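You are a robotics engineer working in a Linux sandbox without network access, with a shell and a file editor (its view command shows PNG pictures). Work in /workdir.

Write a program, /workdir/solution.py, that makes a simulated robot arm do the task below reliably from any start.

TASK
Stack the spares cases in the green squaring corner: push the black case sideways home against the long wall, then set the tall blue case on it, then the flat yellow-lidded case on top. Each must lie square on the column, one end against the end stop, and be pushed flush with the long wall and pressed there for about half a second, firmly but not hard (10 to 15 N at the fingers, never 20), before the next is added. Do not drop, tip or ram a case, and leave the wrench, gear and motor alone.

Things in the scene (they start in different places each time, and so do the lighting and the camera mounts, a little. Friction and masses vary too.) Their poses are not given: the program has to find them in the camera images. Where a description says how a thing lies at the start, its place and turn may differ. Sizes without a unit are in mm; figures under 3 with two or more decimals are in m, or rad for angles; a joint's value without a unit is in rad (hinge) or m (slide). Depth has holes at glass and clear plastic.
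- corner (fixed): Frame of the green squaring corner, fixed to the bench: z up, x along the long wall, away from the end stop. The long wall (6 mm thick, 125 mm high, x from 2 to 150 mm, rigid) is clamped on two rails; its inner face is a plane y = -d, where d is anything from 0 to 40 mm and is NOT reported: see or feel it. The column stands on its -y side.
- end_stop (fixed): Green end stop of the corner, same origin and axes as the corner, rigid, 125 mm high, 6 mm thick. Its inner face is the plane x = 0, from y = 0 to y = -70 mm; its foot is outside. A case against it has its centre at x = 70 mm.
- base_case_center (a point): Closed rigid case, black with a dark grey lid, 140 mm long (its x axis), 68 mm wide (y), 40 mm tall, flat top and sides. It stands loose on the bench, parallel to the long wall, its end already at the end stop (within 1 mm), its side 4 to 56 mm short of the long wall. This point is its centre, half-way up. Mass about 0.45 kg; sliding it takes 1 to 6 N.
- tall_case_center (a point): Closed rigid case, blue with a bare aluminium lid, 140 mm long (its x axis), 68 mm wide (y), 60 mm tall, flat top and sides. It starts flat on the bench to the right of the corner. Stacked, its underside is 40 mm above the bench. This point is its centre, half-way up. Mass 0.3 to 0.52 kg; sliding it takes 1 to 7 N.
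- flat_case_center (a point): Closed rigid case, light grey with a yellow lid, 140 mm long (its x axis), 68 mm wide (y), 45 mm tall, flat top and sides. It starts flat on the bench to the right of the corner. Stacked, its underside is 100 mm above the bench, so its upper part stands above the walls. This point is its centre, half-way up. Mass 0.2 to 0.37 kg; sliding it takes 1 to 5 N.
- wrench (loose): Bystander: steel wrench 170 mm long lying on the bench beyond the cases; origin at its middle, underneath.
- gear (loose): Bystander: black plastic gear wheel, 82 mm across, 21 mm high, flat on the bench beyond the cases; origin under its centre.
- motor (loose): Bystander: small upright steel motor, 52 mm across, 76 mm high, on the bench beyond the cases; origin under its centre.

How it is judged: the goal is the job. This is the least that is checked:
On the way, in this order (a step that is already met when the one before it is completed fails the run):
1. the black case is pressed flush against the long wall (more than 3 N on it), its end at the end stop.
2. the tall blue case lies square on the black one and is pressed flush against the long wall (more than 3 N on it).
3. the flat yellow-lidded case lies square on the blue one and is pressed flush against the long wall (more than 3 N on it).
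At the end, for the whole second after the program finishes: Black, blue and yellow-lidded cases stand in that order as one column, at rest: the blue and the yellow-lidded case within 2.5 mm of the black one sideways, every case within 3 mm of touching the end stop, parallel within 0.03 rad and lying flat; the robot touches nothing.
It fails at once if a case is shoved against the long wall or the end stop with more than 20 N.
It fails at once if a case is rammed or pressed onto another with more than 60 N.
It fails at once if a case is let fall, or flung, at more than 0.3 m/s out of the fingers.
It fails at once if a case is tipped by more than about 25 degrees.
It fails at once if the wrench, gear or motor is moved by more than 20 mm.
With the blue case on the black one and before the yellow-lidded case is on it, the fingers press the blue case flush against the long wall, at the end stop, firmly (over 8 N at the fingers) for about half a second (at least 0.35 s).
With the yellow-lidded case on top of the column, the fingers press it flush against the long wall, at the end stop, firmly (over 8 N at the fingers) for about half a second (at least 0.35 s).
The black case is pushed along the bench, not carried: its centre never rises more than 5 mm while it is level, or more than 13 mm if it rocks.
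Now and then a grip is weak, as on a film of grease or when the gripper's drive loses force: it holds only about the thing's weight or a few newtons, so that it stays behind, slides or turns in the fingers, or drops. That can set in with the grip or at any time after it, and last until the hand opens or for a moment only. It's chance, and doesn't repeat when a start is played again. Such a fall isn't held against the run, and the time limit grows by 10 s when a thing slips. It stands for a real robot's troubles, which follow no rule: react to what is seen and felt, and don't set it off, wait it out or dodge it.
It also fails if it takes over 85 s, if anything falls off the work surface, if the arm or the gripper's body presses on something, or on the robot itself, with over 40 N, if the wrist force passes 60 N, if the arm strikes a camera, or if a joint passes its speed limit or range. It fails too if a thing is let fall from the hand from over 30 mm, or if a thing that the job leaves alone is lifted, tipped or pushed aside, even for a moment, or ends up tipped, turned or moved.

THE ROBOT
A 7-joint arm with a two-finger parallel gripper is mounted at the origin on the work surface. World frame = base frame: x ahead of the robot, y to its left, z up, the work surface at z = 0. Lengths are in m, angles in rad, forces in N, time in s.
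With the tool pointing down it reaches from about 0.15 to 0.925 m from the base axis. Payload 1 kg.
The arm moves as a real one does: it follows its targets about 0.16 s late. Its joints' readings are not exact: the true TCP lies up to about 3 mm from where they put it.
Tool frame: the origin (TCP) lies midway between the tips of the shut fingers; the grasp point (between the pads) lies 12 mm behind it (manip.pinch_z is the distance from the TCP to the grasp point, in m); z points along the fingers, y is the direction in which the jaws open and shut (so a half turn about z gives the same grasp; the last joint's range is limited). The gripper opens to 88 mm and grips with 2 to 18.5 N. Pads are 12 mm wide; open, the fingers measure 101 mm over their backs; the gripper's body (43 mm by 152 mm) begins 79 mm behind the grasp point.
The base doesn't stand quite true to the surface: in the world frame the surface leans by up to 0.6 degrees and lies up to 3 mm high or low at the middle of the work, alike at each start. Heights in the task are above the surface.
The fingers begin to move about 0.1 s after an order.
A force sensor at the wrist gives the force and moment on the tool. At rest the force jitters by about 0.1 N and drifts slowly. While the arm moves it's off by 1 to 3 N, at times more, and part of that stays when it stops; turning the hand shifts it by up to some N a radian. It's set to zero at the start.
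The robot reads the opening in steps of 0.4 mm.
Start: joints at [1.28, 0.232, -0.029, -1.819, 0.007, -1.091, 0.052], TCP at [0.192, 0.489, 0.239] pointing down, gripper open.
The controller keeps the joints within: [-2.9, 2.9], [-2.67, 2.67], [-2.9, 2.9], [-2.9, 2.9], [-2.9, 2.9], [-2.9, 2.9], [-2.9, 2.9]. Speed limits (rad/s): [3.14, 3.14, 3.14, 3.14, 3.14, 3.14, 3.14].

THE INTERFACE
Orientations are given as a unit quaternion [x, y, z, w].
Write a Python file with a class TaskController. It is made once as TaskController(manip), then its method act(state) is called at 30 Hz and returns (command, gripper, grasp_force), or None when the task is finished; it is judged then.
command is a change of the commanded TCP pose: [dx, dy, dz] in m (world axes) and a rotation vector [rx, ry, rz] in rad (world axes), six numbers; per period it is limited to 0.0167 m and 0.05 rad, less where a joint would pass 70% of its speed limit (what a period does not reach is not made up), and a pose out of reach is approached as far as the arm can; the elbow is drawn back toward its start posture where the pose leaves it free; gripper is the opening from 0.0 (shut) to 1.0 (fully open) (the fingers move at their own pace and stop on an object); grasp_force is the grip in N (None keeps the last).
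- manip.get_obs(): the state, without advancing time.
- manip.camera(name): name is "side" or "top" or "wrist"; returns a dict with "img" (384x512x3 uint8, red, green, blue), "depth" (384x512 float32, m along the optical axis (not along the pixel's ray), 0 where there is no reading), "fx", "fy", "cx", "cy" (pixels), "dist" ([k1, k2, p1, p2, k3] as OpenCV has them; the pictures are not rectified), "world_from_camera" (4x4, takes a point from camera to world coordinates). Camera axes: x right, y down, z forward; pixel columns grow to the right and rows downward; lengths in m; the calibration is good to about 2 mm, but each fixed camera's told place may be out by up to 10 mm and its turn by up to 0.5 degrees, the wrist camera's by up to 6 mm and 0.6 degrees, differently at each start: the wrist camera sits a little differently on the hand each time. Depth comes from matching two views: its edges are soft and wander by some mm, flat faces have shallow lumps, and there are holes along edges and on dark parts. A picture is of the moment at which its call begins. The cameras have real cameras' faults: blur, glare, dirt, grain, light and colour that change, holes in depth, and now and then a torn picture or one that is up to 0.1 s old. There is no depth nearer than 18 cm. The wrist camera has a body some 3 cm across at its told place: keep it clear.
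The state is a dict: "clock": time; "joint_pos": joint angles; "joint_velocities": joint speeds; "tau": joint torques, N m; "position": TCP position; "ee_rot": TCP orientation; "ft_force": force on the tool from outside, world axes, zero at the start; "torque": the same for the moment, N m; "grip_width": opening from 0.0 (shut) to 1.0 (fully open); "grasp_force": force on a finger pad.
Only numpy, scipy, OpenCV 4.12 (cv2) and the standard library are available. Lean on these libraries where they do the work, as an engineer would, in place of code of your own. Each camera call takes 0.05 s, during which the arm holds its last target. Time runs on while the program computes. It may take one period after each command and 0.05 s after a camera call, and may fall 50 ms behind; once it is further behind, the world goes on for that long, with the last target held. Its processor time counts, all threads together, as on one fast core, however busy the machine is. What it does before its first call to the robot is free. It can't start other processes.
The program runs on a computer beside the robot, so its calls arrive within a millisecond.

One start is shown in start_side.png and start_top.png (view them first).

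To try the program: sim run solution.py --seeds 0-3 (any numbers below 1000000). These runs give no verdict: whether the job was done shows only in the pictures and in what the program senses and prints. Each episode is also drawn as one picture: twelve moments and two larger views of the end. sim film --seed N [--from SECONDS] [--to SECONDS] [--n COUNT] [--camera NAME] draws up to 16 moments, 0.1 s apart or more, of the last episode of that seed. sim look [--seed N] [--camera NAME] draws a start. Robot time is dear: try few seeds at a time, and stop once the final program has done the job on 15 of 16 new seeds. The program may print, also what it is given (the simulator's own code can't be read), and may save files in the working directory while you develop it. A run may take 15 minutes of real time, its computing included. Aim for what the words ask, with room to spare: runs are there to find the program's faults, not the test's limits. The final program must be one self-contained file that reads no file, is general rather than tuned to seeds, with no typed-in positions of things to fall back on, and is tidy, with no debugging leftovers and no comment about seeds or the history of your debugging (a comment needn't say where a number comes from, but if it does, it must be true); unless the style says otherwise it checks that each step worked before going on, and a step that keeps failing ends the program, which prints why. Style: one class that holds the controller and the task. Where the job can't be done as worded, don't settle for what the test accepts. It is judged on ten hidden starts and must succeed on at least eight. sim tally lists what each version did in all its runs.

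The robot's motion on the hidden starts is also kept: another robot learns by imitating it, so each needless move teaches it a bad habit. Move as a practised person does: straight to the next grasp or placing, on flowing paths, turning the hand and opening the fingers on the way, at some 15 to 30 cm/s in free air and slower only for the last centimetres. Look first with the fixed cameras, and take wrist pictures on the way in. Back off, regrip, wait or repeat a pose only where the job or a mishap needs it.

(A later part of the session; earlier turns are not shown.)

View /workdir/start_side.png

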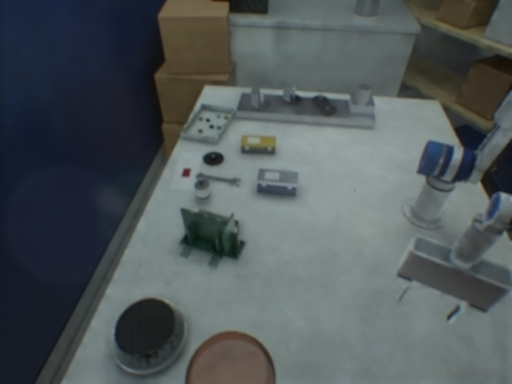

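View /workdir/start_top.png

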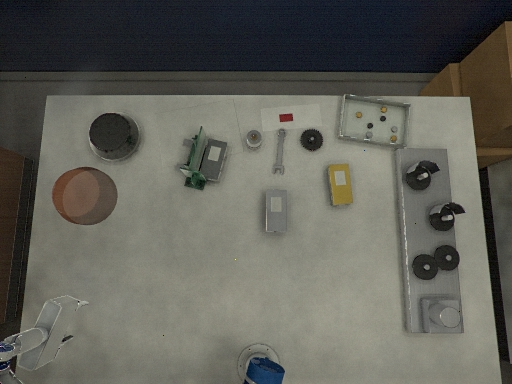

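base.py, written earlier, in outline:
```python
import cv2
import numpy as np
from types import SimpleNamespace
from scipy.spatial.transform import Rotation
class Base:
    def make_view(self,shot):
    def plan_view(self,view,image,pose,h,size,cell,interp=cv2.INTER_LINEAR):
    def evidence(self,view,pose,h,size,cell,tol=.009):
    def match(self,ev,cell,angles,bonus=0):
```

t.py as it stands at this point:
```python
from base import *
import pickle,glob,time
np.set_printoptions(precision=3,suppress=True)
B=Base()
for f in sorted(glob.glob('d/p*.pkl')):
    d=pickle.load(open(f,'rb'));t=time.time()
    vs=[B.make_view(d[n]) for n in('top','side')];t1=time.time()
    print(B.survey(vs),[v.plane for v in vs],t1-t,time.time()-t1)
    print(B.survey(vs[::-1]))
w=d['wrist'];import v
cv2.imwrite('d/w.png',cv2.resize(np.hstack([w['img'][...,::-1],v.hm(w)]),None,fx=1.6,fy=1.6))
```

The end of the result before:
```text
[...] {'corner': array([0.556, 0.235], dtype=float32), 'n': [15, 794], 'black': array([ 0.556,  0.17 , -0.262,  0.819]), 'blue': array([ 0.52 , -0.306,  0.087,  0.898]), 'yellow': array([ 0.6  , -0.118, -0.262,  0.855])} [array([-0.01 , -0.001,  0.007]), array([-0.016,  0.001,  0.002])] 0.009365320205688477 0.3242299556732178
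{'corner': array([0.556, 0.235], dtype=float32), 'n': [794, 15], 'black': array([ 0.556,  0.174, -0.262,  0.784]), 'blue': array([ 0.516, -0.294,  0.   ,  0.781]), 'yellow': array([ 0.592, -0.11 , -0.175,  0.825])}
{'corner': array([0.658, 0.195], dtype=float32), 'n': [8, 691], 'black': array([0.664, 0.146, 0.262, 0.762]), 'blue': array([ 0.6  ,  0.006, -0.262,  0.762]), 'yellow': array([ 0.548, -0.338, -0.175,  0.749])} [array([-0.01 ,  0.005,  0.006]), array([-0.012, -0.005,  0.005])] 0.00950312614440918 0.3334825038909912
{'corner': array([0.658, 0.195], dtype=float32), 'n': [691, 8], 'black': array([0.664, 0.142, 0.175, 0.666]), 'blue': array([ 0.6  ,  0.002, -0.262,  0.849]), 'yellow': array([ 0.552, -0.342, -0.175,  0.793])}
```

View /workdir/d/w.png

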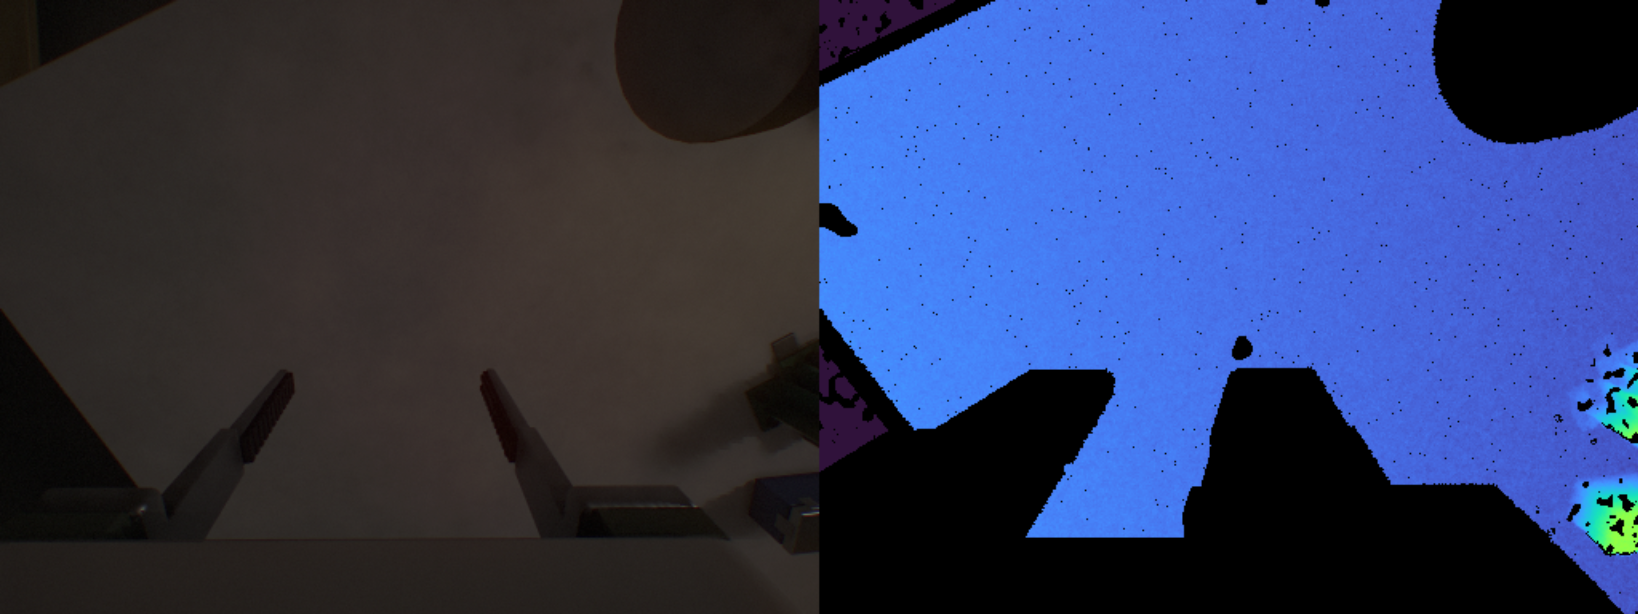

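```bash
cd /workdir; cat base.py > e1.py; cat >> e1.py <<'E'
import pickle,time
def tool(yaw): return Rotation.from_euler('z',yaw)*Rotation.from_euler('x',np.pi)
class TaskController(Base):
    def __init__(s,m): s.m=m;s.g=s.run();s.grip=1.;s.log=[];s.shots=[];s.tag=''
    def act(s,st):
        s.st=st;r=next(s.g,None);s.log.append((s.tag,st,s.p.copy()));return r
    def step(s,p,yaw):
        R=tool(yaw);c=np.r_[p-s.p,(R*s.R.inv()).as_rotvec()];s.p=p;s.R=R;s.yaw=yaw;return c,s.grip,18.5
    def move(s,p,yaw,T):
        p0,y0=s.p,s.yaw;n=int(T*30)
        for i in range(1,n+1):
            u=i/n;u=u*u*(3-2*u);yield s.step(p0+(np.array(p)-p0)*u,y0+(yaw-y0)*u)
    def shot(s):
        yield from s.move(s.p,s.yaw,.4);s.shots.append((s.st,s.m.camera('wrist')))
    def run(s):
        s.p=s.st['position'];s.R=Rotation.from_quat(s.st['ee_rot']);x=s.R.apply([1,0,0]);s.yaw=np.arctan2(x[1],x[0])
        s.shots.append((s.st,s.m.camera('wrist')))
        o=s.survey([s.make_view(s.m.camera(n)) for n in('top','side')]);print(o)
        b=o['black'];a=b[2];ex=np.array([np.cos(a),np.sin(a),0]);ey=np.array([-ex[1],ex[0],0]);c=np.r_[b[:2],0];Z=np.array([0,0,1.])
        yield from s.move(c-.06*ey+.2*Z-.05*ex,a,2.5);yield from s.shot()
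        for n in('blue','yellow'):
            yield from s.move(np.r_[o[n][:2],.2],o[n][2],1.5);yield from s.shot()
        s.grip=.4
        yield from s.move(c-.075*ey+.17*Z,a,1.5);yield from s.shot()
        yield from s.move(c-.075*ey+.02*Z,a,1.2);yield from s.shot()
        f0=s.st['ft_force'];s.tag='push'
        for i in range(330):
            if (f0-s.st['ft_force'])@ey>9:break
            yield s.step(s.p+ey*.008*DT,a)
        s.tag='hold';yield from s.move(s.p,a,.6);yield from s.shot()
        for k in range(6):
            if (f0-s.st['ft_force'])@ey>14:break
            yield from s.move(s.p+.0003*ey,a,.1);yield from s.move(s.p,a,.5)
        s.tag='back';yield from s.move(s.p-.006*ey,a,.5)
        s.tag='';yield from s.move(s.p+.16*Z,a,1);yield from s.shot()
        pickle.dump((o,s.log,s.shots),open('/workdir/d/e1_%d.pkl'%(b[0]*1000),'wb'))
E
sim run e1.py --seeds 0-1 --film; ls d pics
```

```text
seed 0: ran (24.12 s, 0.26 s of it while the program computed)
  peaks (forces smoothed over 0.04 s; joint_speed as a share of its limit): {'wrist_N': 14.38, 'joint_speed': 0.38}
  printed:
    {'corner': array([0.55384654, 0.23587066], dtype=float32), 'n': [13, 776], 'black': array([ 0.556     ,  0.174     , -0.26179939,  0.79652345]), 'blue': array([ 0.52      , -0.306     ,  0.08726646,  0.8493396 ]), 'yellow': array([ 0.6       , -0.118     , -0.26179939,  0.82458311])}
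seed 1: ran (23.96 s, 0.26 s of it while the program computed)
  peaks (forces smoothed over 0.04 s; joint_speed as a share of its limit): {'wrist_N': 40.42, 'joint_speed': 0.19}
  printed:
    {'corner': array([0.6598959 , 0.19510385], dtype=float32), 'n': [22, 646], 'black': array([0.664     , 0.15      , 0.17453293, 0.74139923]), 'blue': array([ 0.6       ,  0.006     , -0.17453293,  0.80773985]), 'yellow': array([ 0.552     , -0.334     , -0.17453293,  0.81262416])}
seed 0 drawn, picture: /workdir/pics/film_6_0.png
seed 1 drawn, picture: /workdir/pics/film_6_1.png
2 run
d:
e1_556.pkl
e1_664.pkl
p541344121566.pkl
p541404504833.pkl
p541422162061.pkl
p541776167970.pkl
side.png
top.png
w.png

pics:
film_6_0.png
film_6_1.png
```

```bash
cd /workdir; cat > t.py <<'E'
from base import *
import pickle,v
np.set_printoptions(precision=2,suppress=True,linewidth=150)
for f in('556','664'):
    o,log,shots=pickle.load(open(f'd/e1_{f}.pkl','rb'))
    im=[np.hstack([w['img'][...,::-1],v.hm(w)]) for _,w in shots]
    cv2.imwrite(f'd/w{f}.png',np.vstack([np.hstack(im[i:i+2]) for i in range(0,8,2)]))
    for i,(t,st,p) in enumerate(log):
        if i%(3 if t=='hold' and f=='556' else 12)==0: print(t,'%.2f'%st['clock'],p*1000,(st['position']-p)*1000,st['ft_force'],'%.1f %.1f'%(st['grip_width']*88,st['grasp_force']))
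E
python t.py
```

View /workdir/d/w556.png

View /workdir/d/w664.png

View /workdir/pics/film_6_1.png

```text
 0.00 [192.23 488.33 238.12] [-0.16  0.19  0.02] [0. 0. 0.] 87.9 0.0
 0.81 [215.99 459.86 235.1 ] [-15.17  18.7    2.27] [-1.07 -0.07 -0.23] 87.9 0.0
 1.21 [269.87 395.31 228.25] [-26.57  32.6    3.91] [ 1.52  1.31 -0.52] 87.9 0.0
 1.61 [339.12 312.35 219.45] [-32.    39.46   4.61] [1.24 1.34 1.02] 87.9 0.0
 2.01 [408.98 228.65 210.57] [-32.12  37.12   4.74] [ 2.56 -2.1   0.02] 87.9 0.0
 2.41 [464.71 161.89 203.49] [-24.68  27.28   3.6 ] [ 3.04 -2.13 -0.39] 87.9 0.0
 2.81 [491.55 129.74 200.08] [-9.15  8.19  1.87] [ 2.57 -2.94 -0.38] 87.9 0.0
 3.21 [492.17 128.99 200.  ] [ 0.1   0.4  -0.21] [ 2.1  -2.96 -0.32] 87.9 0.0
 3.66 [495.69  74.09 200.  ] [-2.27 40.35  0.37] [ 1.45 -2.63 -0.75] 87.9 0.0
 4.06 [505.62 -81.26 200.  ] [-4.41 79.75  0.48] [ 2.5  -3.08  1.68] 87.9 0.0
 4.46 [ 515.82 -240.73  200.  ] [-4.23 70.09  1.17] [ 3.36 -1.14 -1.35] 87.9 0.0
 4.86 [ 520. -306.  200.] [-2.03 15.61  0.84] [ 2.68 -3.02 -0.28] 87.9 0.0
 5.26 [ 520.12 -305.73  200.  ] [ 0.1   0.63 -0.29] [ 2.06 -2.08  0.14] 87.9 0.0
 5.71 [ 536.17 -268.    200.  ] [-10.11 -24.22   0.51] [ 2.49 -3.21  0.7 ] 87.9 0.0
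 6.11 [ 566.64 -196.4   200.  ] [-14.63 -35.69   0.58] [ 2.37 -2.03  0.35] 87.9 0.0
 6.51 [ 593.31 -133.71  200.  ] [-11.9  -26.73   1.17] [ 0.21 -3.18 -0.51] 87.9 0.0
 6.91 [ 600. -118.  200.] [-1.55 -2.53  0.98] [ 1.76 -2.33  0.48] 87.9 0.0
 7.36 [ 598.59 -113.1   199.33] [ 1.98 -4.58  0.75] [ 2.26 -2.94 -0.05] 87.9 0.0
 7.76 [581.65 -54.47 191.32] [  9.47 -32.91   4.64] [ 1.81 -2.51  0.75] 35.8 0.0
 8.16 [556.9   31.23 179.61] [ 11.83 -39.32   5.92] [ 1.11 -3.12  0.01] 35.1 0.0
 8.56 [538.76  94.03 171.03] [  6.94 -23.41   3.82] [ 2.14 -3.49 -0.08] 35.1 0.0
 8.96 [536.59 101.56 170.  ] [ 0.37 -0.82  0.52] [ 2.12 -3.12  0.03] 35.1 0.0
 9.41 [536.59 101.56 155.19] [ 0.58  0.13 14.23] [ 1.87 -2.92  0.86] 35.1 0.0
 9.81 [536.59 101.56  88.76] [ 0.23  0.36 33.7 ] [ 1.98 -3.03  0.01] 35.1 0.0
 10.21 [536.59 101.56  27.88] [-0.4   0.45 24.24] [ 1.15 -2.1  -0.29] 35.1 0.0
 10.61 [536.59 101.56  20.  ] [0.05 0.18 1.29] [ 2.19 -3.07 -0.02] 35.1 0.0
push 11.06 [537.07 103.36  20.  ] [-0.32 -1.6   0.36] [ 2.36 -2.88  0.11] 35.1 0.0
push 11.46 [537.9  106.45  20.  ] [-0.59 -1.43  0.15] [ 2.43 -3.02 -0.24] 35.1 0.0
push 11.86 [538.73 109.54  20.  ] [-0.37 -0.88  0.31] [ 2.08 -2.92  0.15] 35.1 0.0
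push 12.26 [539.56 112.63  20.  ] [-0.28 -1.34  0.36] [ 2.21 -2.47 -0.05] 35.1 0.0
push 12.66 [540.38 115.72  20.  ] [-0.35 -2.12  0.36] [ 2.09 -3.62  0.45] 35.1 0.4
push 13.06 [541.21 118.81  20.  ] [-0.27 -1.94  0.36] [ 2.12 -3.68 -0.01] 35.1 0.4
push 13.46 [542.04 121.9   20.  ] [-0.26 -1.98  0.37] [ 1.69 -3.39 -0.13] 35.1 0.4
push 13.86 [542.87 125.    20.  ] [-0.32 -1.41  0.35] [ 1.73 -3.61 -0.43] 35.1 0.4
push 14.26 [543.7  128.09  20.  ] [-0.31 -1.37  0.34] [ 1.88 -3.62 -0.72] 35.1 0.3
push 14.66 [544.53 131.18  20.  ] [-0.29 -1.37  0.35] [ 1.71 -3.66 -0.78] 35.1 0.3
push 15.06 [545.35 134.27  20.  ] [-0.28 -1.38  0.37] [ 1.86 -3.33 -0.48] 35.1 0.3
push 15.46 [546.18 137.36  20.  ] [-0.29 -1.39  0.36] [ 2.04 -3.41 -0.44] 35.1 0.4
push 15.86 [547.01 140.45  20.  ] [-1.18 -4.23  0.34] [-0.26 -9.04  2.92] 35.1 3.4
hold 16.26 [547.7  143.03  20.  ] [-1.96 -6.76  0.38] [ -2.09 -11.57   5.54] 35.1 4.9
hold 16.36 [547.7  143.03  20.  ] [-1.97 -6.75  0.38] [ -2.44 -11.95   6.07] 35.1 5.2
hold 16.46 [547.7  143.03  20.  ] [-1.98 -6.75  0.39] [ -2.6  -12.14   6.18] 35.1 5.2
hold 16.56 [547.7  143.03  20.  ] [-1.98 -6.75  0.39] [ -2.71 -12.11   6.1 ] 35.1 5.2
hold 16.66 [547.7  143.03  20.  ] [-1.98 -6.75  0.39] [ -2.63 -12.03   6.18] 35.1 5.2
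hold 16.76 [547.7  143.03  20.  ] [-1.98 -6.75  0.39] [ -2.7  -11.88   6.13] 35.1 5.2
hold 16.86 [547.7  143.03  20.  ] [-1.98 -6.76  0.39] [ -2.65 -11.99   6.17] 35.1 5.2
hold 16.96 [547.7  143.03  20.  ] [-1.98 -6.76  0.39] [ -2.71 -11.94   6.13] 35.1 5.2
hold 17.06 [547.7  143.03  20.  ] [-1.98 -6.75  0.39] [ -2.66 -11.84   6.22] 35.1 5.2
hold 17.16 [547.7  143.03  20.  ] [-1.99 -6.75  0.39] [ -2.77 -11.95   6.2 ] 35.1 5.2
hold 17.31 [547.76 143.24  20.  ] [-2.04 -6.97  0.39] [ -2.82 -11.92   6.07] 35.1 5.2
hold 17.41 [547.78 143.32  20.  ] [-2.06 -7.05  0.39] [ -2.62 -11.87   6.05] 35.1 5.2
hold 17.51 [547.78 143.32  20.  ] [-2.07 -7.04  0.4 ] [ -2.63 -12.38   5.62] 35.1 5.3
hold 17.61 [547.78 143.32  20.  ] [-2.06 -7.04  0.41] [ -2.74 -12.06   5.66] 35.1 5.3
hold 17.71 [547.78 143.32  20.  ] [-2.07 -7.04  0.41] [ -2.74 -12.37   5.53] 35.1 5.3
hold 17.81 [547.78 143.32  20.  ] [-2.07 -7.04  0.4 ] [ -2.66 -12.15   5.48] 35.1 5.3
hold 17.91 [547.84 143.53  20.  ] [-2.13 -7.25  0.4 ] [ -2.74 -12.21   5.53] 35.1 5.3
hold 18.01 [547.86 143.61  20.  ] [-2.15 -7.33  0.39] [ -2.92 -12.23   6.44] 35.1 5.3
hold 18.11 [547.86 143.61  20.  ] [-2.15 -7.33  0.4 ] [ -2.96 -12.56   6.55] 35.1 5.5
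hold 18.21 [547.86 143.61  20.  ] [-2.15 -7.33  0.4 ] [ -3.18 -12.57   6.54] 35.1 5.6
hold 18.31 [547.86 143.61  20.  ] [-2.15 -7.31  0.4 ] [ -3.06 -12.75   6.79] 35.1 5.5
hold 18.41 [547.86 143.61  20.  ] [-2.14 -7.32  0.4 ] [ -2.95 -12.65   6.64] 35.1 5.5
hold 18.51 [547.91 143.82  20.  ] [-2.21 -7.53  0.4 ] [ -3.07 -12.52   6.69] 35.1 5.5
hold 18.61 [547.93 143.9   20.  ] [-2.23 -7.61  0.39] [ -3.19 -12.71   6.68] 35.1 5.5
hold 18.71 [547.93 143.9   20.  ] [-2.23 -7.6   0.42] [ -2.93 -12.82   6.24] 35.1 5.7
hold 18.81 [547.93 143.9   20.  ] [-2.24 -7.61  0.4 ] [ -3.   -12.88   7.  ] 35.1 5.7
hold 18.91 [547.93 143.9   20.  ] [-2.23 -7.6   0.4 ] [ -3.13 -12.99   6.86] 35.1 5.7
hold 19.01 [547.93 143.9   20.  ] [-2.24 -7.61  0.4 ] [ -3.26 -12.95   6.73] 35.1 5.7
hold 19.11 [547.99 144.11  20.  ] [-2.29 -7.82  0.41] [ -3.16 -13.08   6.97] 35.1 5.7
hold 19.21 [548.01 144.19  20.  ] [-2.32 -7.9   0.4 ] [ -3.31 -12.97   6.81] 35.1 5.7
hold 19.31 [548.01 144.19  20.  ] [-2.32 -7.89  0.42] [ -3.18 -13.16   6.34] 35.1 5.8
hold 19.41 [548.01 144.19  20.  ] [-2.31 -7.9   0.41] [ -3.5  -13.02   7.08] 35.1 5.8
hold 19.51 [548.01 144.19  20.  ] [-2.32 -7.89  0.4 ] [ -3.4  -13.17   7.02] 35.1 5.8
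hold 19.61 [548.01 144.19  20.  ] [-2.32 -7.9   0.41] [ -3.38 -12.98   6.91] 35.1 5.8
hold 19.71 [548.07 144.4   20.  ] [-2.38 -8.11  0.41] [ -3.52 -13.     7.2 ] 35.1 5.8
hold 19.81 [548.09 144.47  20.  ] [-2.4  -8.18  0.41] [ -3.27 -13.02   6.99] 35.1 5.8
hold 19.91 [548.09 144.47  20.  ] [-2.41 -8.18  0.42] [ -3.32 -13.41   6.51] 35.1 6.0
hold 20.01 [548.09 144.47  20.  ] [-2.41 -8.18  0.41] [ -3.46 -13.34   7.03] 35.1 6.0
hold 20.11 [548.09 144.47  20.  ] [-2.4  -8.17  0.41] [ -3.41 -13.51   7.36] 35.1 6.0
hold 20.21 [548.09 144.47  20.  ] [-2.41 -8.18  0.41] [ -3.54 -13.31   7.28] 35.1 6.0
hold 20.31 [548.15 144.69  20.  ] [-2.46 -8.4   0.41] [ -3.65 -13.23   7.36] 35.1 6.0
hold 20.41 [548.17 144.76  20.  ] [-2.48 -8.47  0.41] [ -3.7  -13.17   7.44] 35.1 6.0
hold 20.51 [548.17 144.76  20.  ] [-2.49 -8.46  0.42] [ -3.43 -13.43   6.74] 35.1 6.1
hold 20.61 [548.17 144.76  20.  ] [-2.49 -8.47  0.42] [ -3.65 -13.46   7.6 ] 35.1 6.1
hold 20.71 [548.17 144.76  20.  ] [-2.5  -8.47  0.41] [ -3.62 -13.34   7.45] 35.1 6.1
hold 20.81 [548.17 144.76  20.  ] [-2.49 -8.46  0.42] [ -3.75 -13.48   7.44] 35.1 6.1
back 21.11 [547.31 141.58  20.  ] [-1.63 -5.28  0.42] [ -3.43 -13.56   7.64] 35.1 6.1
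 21.51 [546.61 138.97  31.85] [ -0.47  -2.88 -11.38] [-0.4  -8.02 -0.18] 35.1 3.0
 21.91 [546.61 138.97 115.91] [  0.63   1.62 -43.82] [ 2.44 -2.72  1.71] 35.1 0.0
 22.31 [546.61 138.97 179.48] [  1.23   3.55 -21.02] [ 2.62 -2.15  0.46] 35.1 0.0
 22.71 [546.61 138.97 180.  ] [-0.33  1.7  -0.63] [ 2.5  -2.67 -0.05] 35.1 0.0
 0.00 [192.3  488.31 238.11] [-0.23  0.21  0.02] [0. 0. 0.] 87.9 0.0
 0.81 [226.6  456.13 235.09] [-21.7   21.03   2.28] [-0.14  0.04  0.28] 87.9 0.0
 1.21 [304.36 383.19 228.25] [-38.44  36.96   3.93] [-0.17  0.42 -1.41] 87.9 0.0
 1.61 [404.29 289.44 219.45] [-47.5   43.96   5.21] [-2.11  2.69 -1.64] 87.9 0.0
 2.01 [505.12 194.86 210.57] [-46.3   42.57   4.98] [-0.97 -0.47 -0.59] 87.9 0.0
 2.41 [585.54 119.42 203.49] [-35.01  31.06   4.06] [-1.11 -1.09  0.81] 87.9 0.0
 2.81 [624.27  83.08 200.08] [-13.41   8.29   2.29] [-1.84 -0.54  0.94] 87.9 0.0
 3.21 [625.18  82.23 200.  ] [-0.33  0.36 -0.47] [-1.34 -0.16 -0.6 ] 87.9 0.0
 3.66 [622.    72.61 200.  ] [2.54 7.28 0.4 ] [-1.83 -0.04 -0.59] 87.9 0.0
 4.06 [613.01  45.38 200.  ] [ 4.58 13.68  0.37] [-1.31  0.52  0.07] 87.9 0.0
 4.46 [603.78  17.44 200.  ] [ 4.15 12.46  0.35] [-2.14  0.13  0.26] 87.9 0.0
 4.86 [600.   6. 200.] [0.85 1.12 0.62] [-2.02  0.38  0.2 ] 87.9 0.0
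 5.26 [599.93   5.5  200.  ] [0.2  0.58 0.38] [-2.27  0.35  0.17] 87.9 0.0
 5.71 [590.3  -62.73 200.  ] [ 6.13 41.82  0.35] [-2.87  0.29 -1.65] 87.9 0.0
 6.11 [ 572.02 -192.22  200.  ] [ 8.94 63.8   0.65] [-2.43  1.88  0.13] 87.9 0.0
 6.51 [ 556.01 -305.58  200.  ] [ 5.72 46.45  1.18] [-2.02 -0.55 -0.27] 87.9 0.0
 6.91 [ 552. -334.  200.] [-0.57  3.36  0.77] [-2.76 -0.11 -0.36] 87.9 0.0
 7.36 [ 554.79 -324.85  199.33] [-1.99 -8.62  0.37] [-2.78 -0.05  0.19] 87.9 0.0
 7.76 [ 588.18 -215.32  191.32] [-18.12 -60.93   4.8 ] [-2.25 -2.45  2.28] 35.8 0.0
 8.16 [636.98 -55.24 179.61] [-22.02 -74.53   7.22] [-0.59 -0.84 -0.3 ] 35.1 0.0
 8.56 [672.74  62.07 171.03] [-14.31 -44.33   4.72] [-2.17  0.98 -0.64] 35.1 0.0
 8.96 [677.02  76.14 170.  ] [-0.73 -1.2   0.56] [-2.05 -0.05 -0.18] 35.1 0.0
 9.41 [677.02  76.14 155.19] [ 0.75 -0.06 13.92] [-1.9   0.17 -0.13] 35.1 0.0
 9.81 [677.02  76.14  88.76] [ 0.32  0.26 33.48] [-0.78 -0.91  1.5 ] 35.1 0.0
 10.21 [677.02  76.14  27.88] [-0.14  0.15 23.88] [-1.41 -0.6   1.13] 35.1 0.0
 10.61 [677.02  76.14  20.  ] [11.62  0.07 17.69] [-7.57 -0.45 39.26] 35.1 19.7
push 11.06 [676.7   77.98  20.  ] [12.49 -1.71 17.68] [-7.82 -1.03 39.86] 35.1 19.9
push 11.46 [676.14  81.13  20.  ] [12.94 -4.69 17.83] [-7.08 -2.95 39.55] 35.1 19.7
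push 11.86 [675.59  84.28  20.  ] [13.39 -7.73 17.97] [-6.55 -4.87 39.18] 35.1 19.6
push 12.26 [675.03  87.43  20.  ] [14.72 -9.4  18.1 ] [-4.11 -5.37 37.24] 35.1 18.6
push 12.66 [674.48  90.58  20.  ] [ 15.71 -10.18  18.17] [-2.59 -5.93 36.16] 35.1 17.9
push 13.06 [673.92  93.73  20.  ] [ 16.23 -10.19  18.2 ] [-1.7  -5.99 35.17] 35.1 17.5
push 13.46 [673.37  96.89  20.  ] [ 16.5  -10.05  18.2 ] [-1.16 -6.04 35.04] 35.1 17.4
push 13.86 [672.81 100.04  20.  ] [16.63 -9.97 18.2 ] [-0.92 -5.67 34.2 ] 35.1 17.3
push 14.26 [672.25 103.19  20.  ] [16.71 -9.87 18.19] [-1.08 -6.16 34.9 ] 35.1 17.3
push 14.66 [671.7  106.34  20.  ] [16.78 -9.79 18.19] [-0.89 -5.8  34.45] 35.1 17.2
push 15.06 [671.14 109.49  20.  ] [16.84 -9.7  18.19] [-0.82 -5.76 34.42] 35.1 17.2
push 15.46 [670.59 112.64  20.  ] [16.89 -9.63 18.19] [-0.9  -6.02 34.44] 35.1 17.2
push 15.86 [670.03 115.79  20.  ] [ 16.97 -11.29  18.22] [-1.62 -7.52 34.39] 35.1 17.2
hold 16.26 [669.8  117.11  20.  ] [ 17.11 -12.54  18.31] [-0.88 -8.89 34.29] 35.1 17.1
hold 16.66 [669.8  117.11  20.  ] [ 17.11 -12.54  18.31] [-0.88 -8.7  34.21] 35.1 17.2
hold 17.06 [669.79 117.18  20.  ] [ 17.12 -12.62  18.31] [-1.01 -8.88 34.49] 35.1 17.2
hold 17.51 [669.75 117.4   20.  ] [ 17.16 -12.83  18.32] [-0.91 -8.9  34.13] 35.1 17.2
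hold 17.91 [669.7 117.7  20. ] [ 17.21 -13.12  18.33] [-0.78 -9.03 34.38] 35.1 17.2
hold 18.31 [669.68 117.77  20.  ] [ 17.22 -13.2   18.33] [-0.78 -9.19 34.39] 35.1 17.2
hold 18.71 [669.64 117.99  20.  ] [ 17.25 -13.4   18.34] [-0.71 -9.36 34.31] 35.1 17.2
hold 19.11 [669.59 118.29  20.  ] [ 17.29 -13.7   18.34] [-0.7  -9.54 34.31] 35.1 17.1
hold 19.51 [669.58 118.37  20.  ] [ 17.3  -13.77  18.35] [-0.37 -9.47 34.37] 35.1 17.1
hold 19.91 [669.54 118.58  20.  ] [ 17.33 -13.99  18.36] [-0.35 -9.8  34.19] 35.1 17.1
hold 20.31 [669.49 118.88  20.  ] [ 17.36 -14.27  18.36] [-0.28 -9.81 34.19] 35.1 17.1
back 20.71 [669.5 118.8  20. ] [ 17.35 -14.2   18.36] [-0.09 -9.83 34.07] 35.1 17.1
back 21.11 [670.48 113.26  20.  ] [16.43 -8.73 18.32] [-0.5  -7.62 34.03] 35.1 17.0
 21.51 [670.53 112.97  61.48] [  9.68  -8.85 -22.03] [ 0.06 -3.15  2.61] 35.1 1.9
 21.91 [670.53 112.97 151.93] [ -1.5   -0.5  -43.71] [-3.02 -1.23  0.2 ] 35.1 0.0
 22.31 [670.53 112.97 180.  ] [-0.37  0.82 -5.29] [-1.11 -0.33  0.03] 35.1 0.0
```

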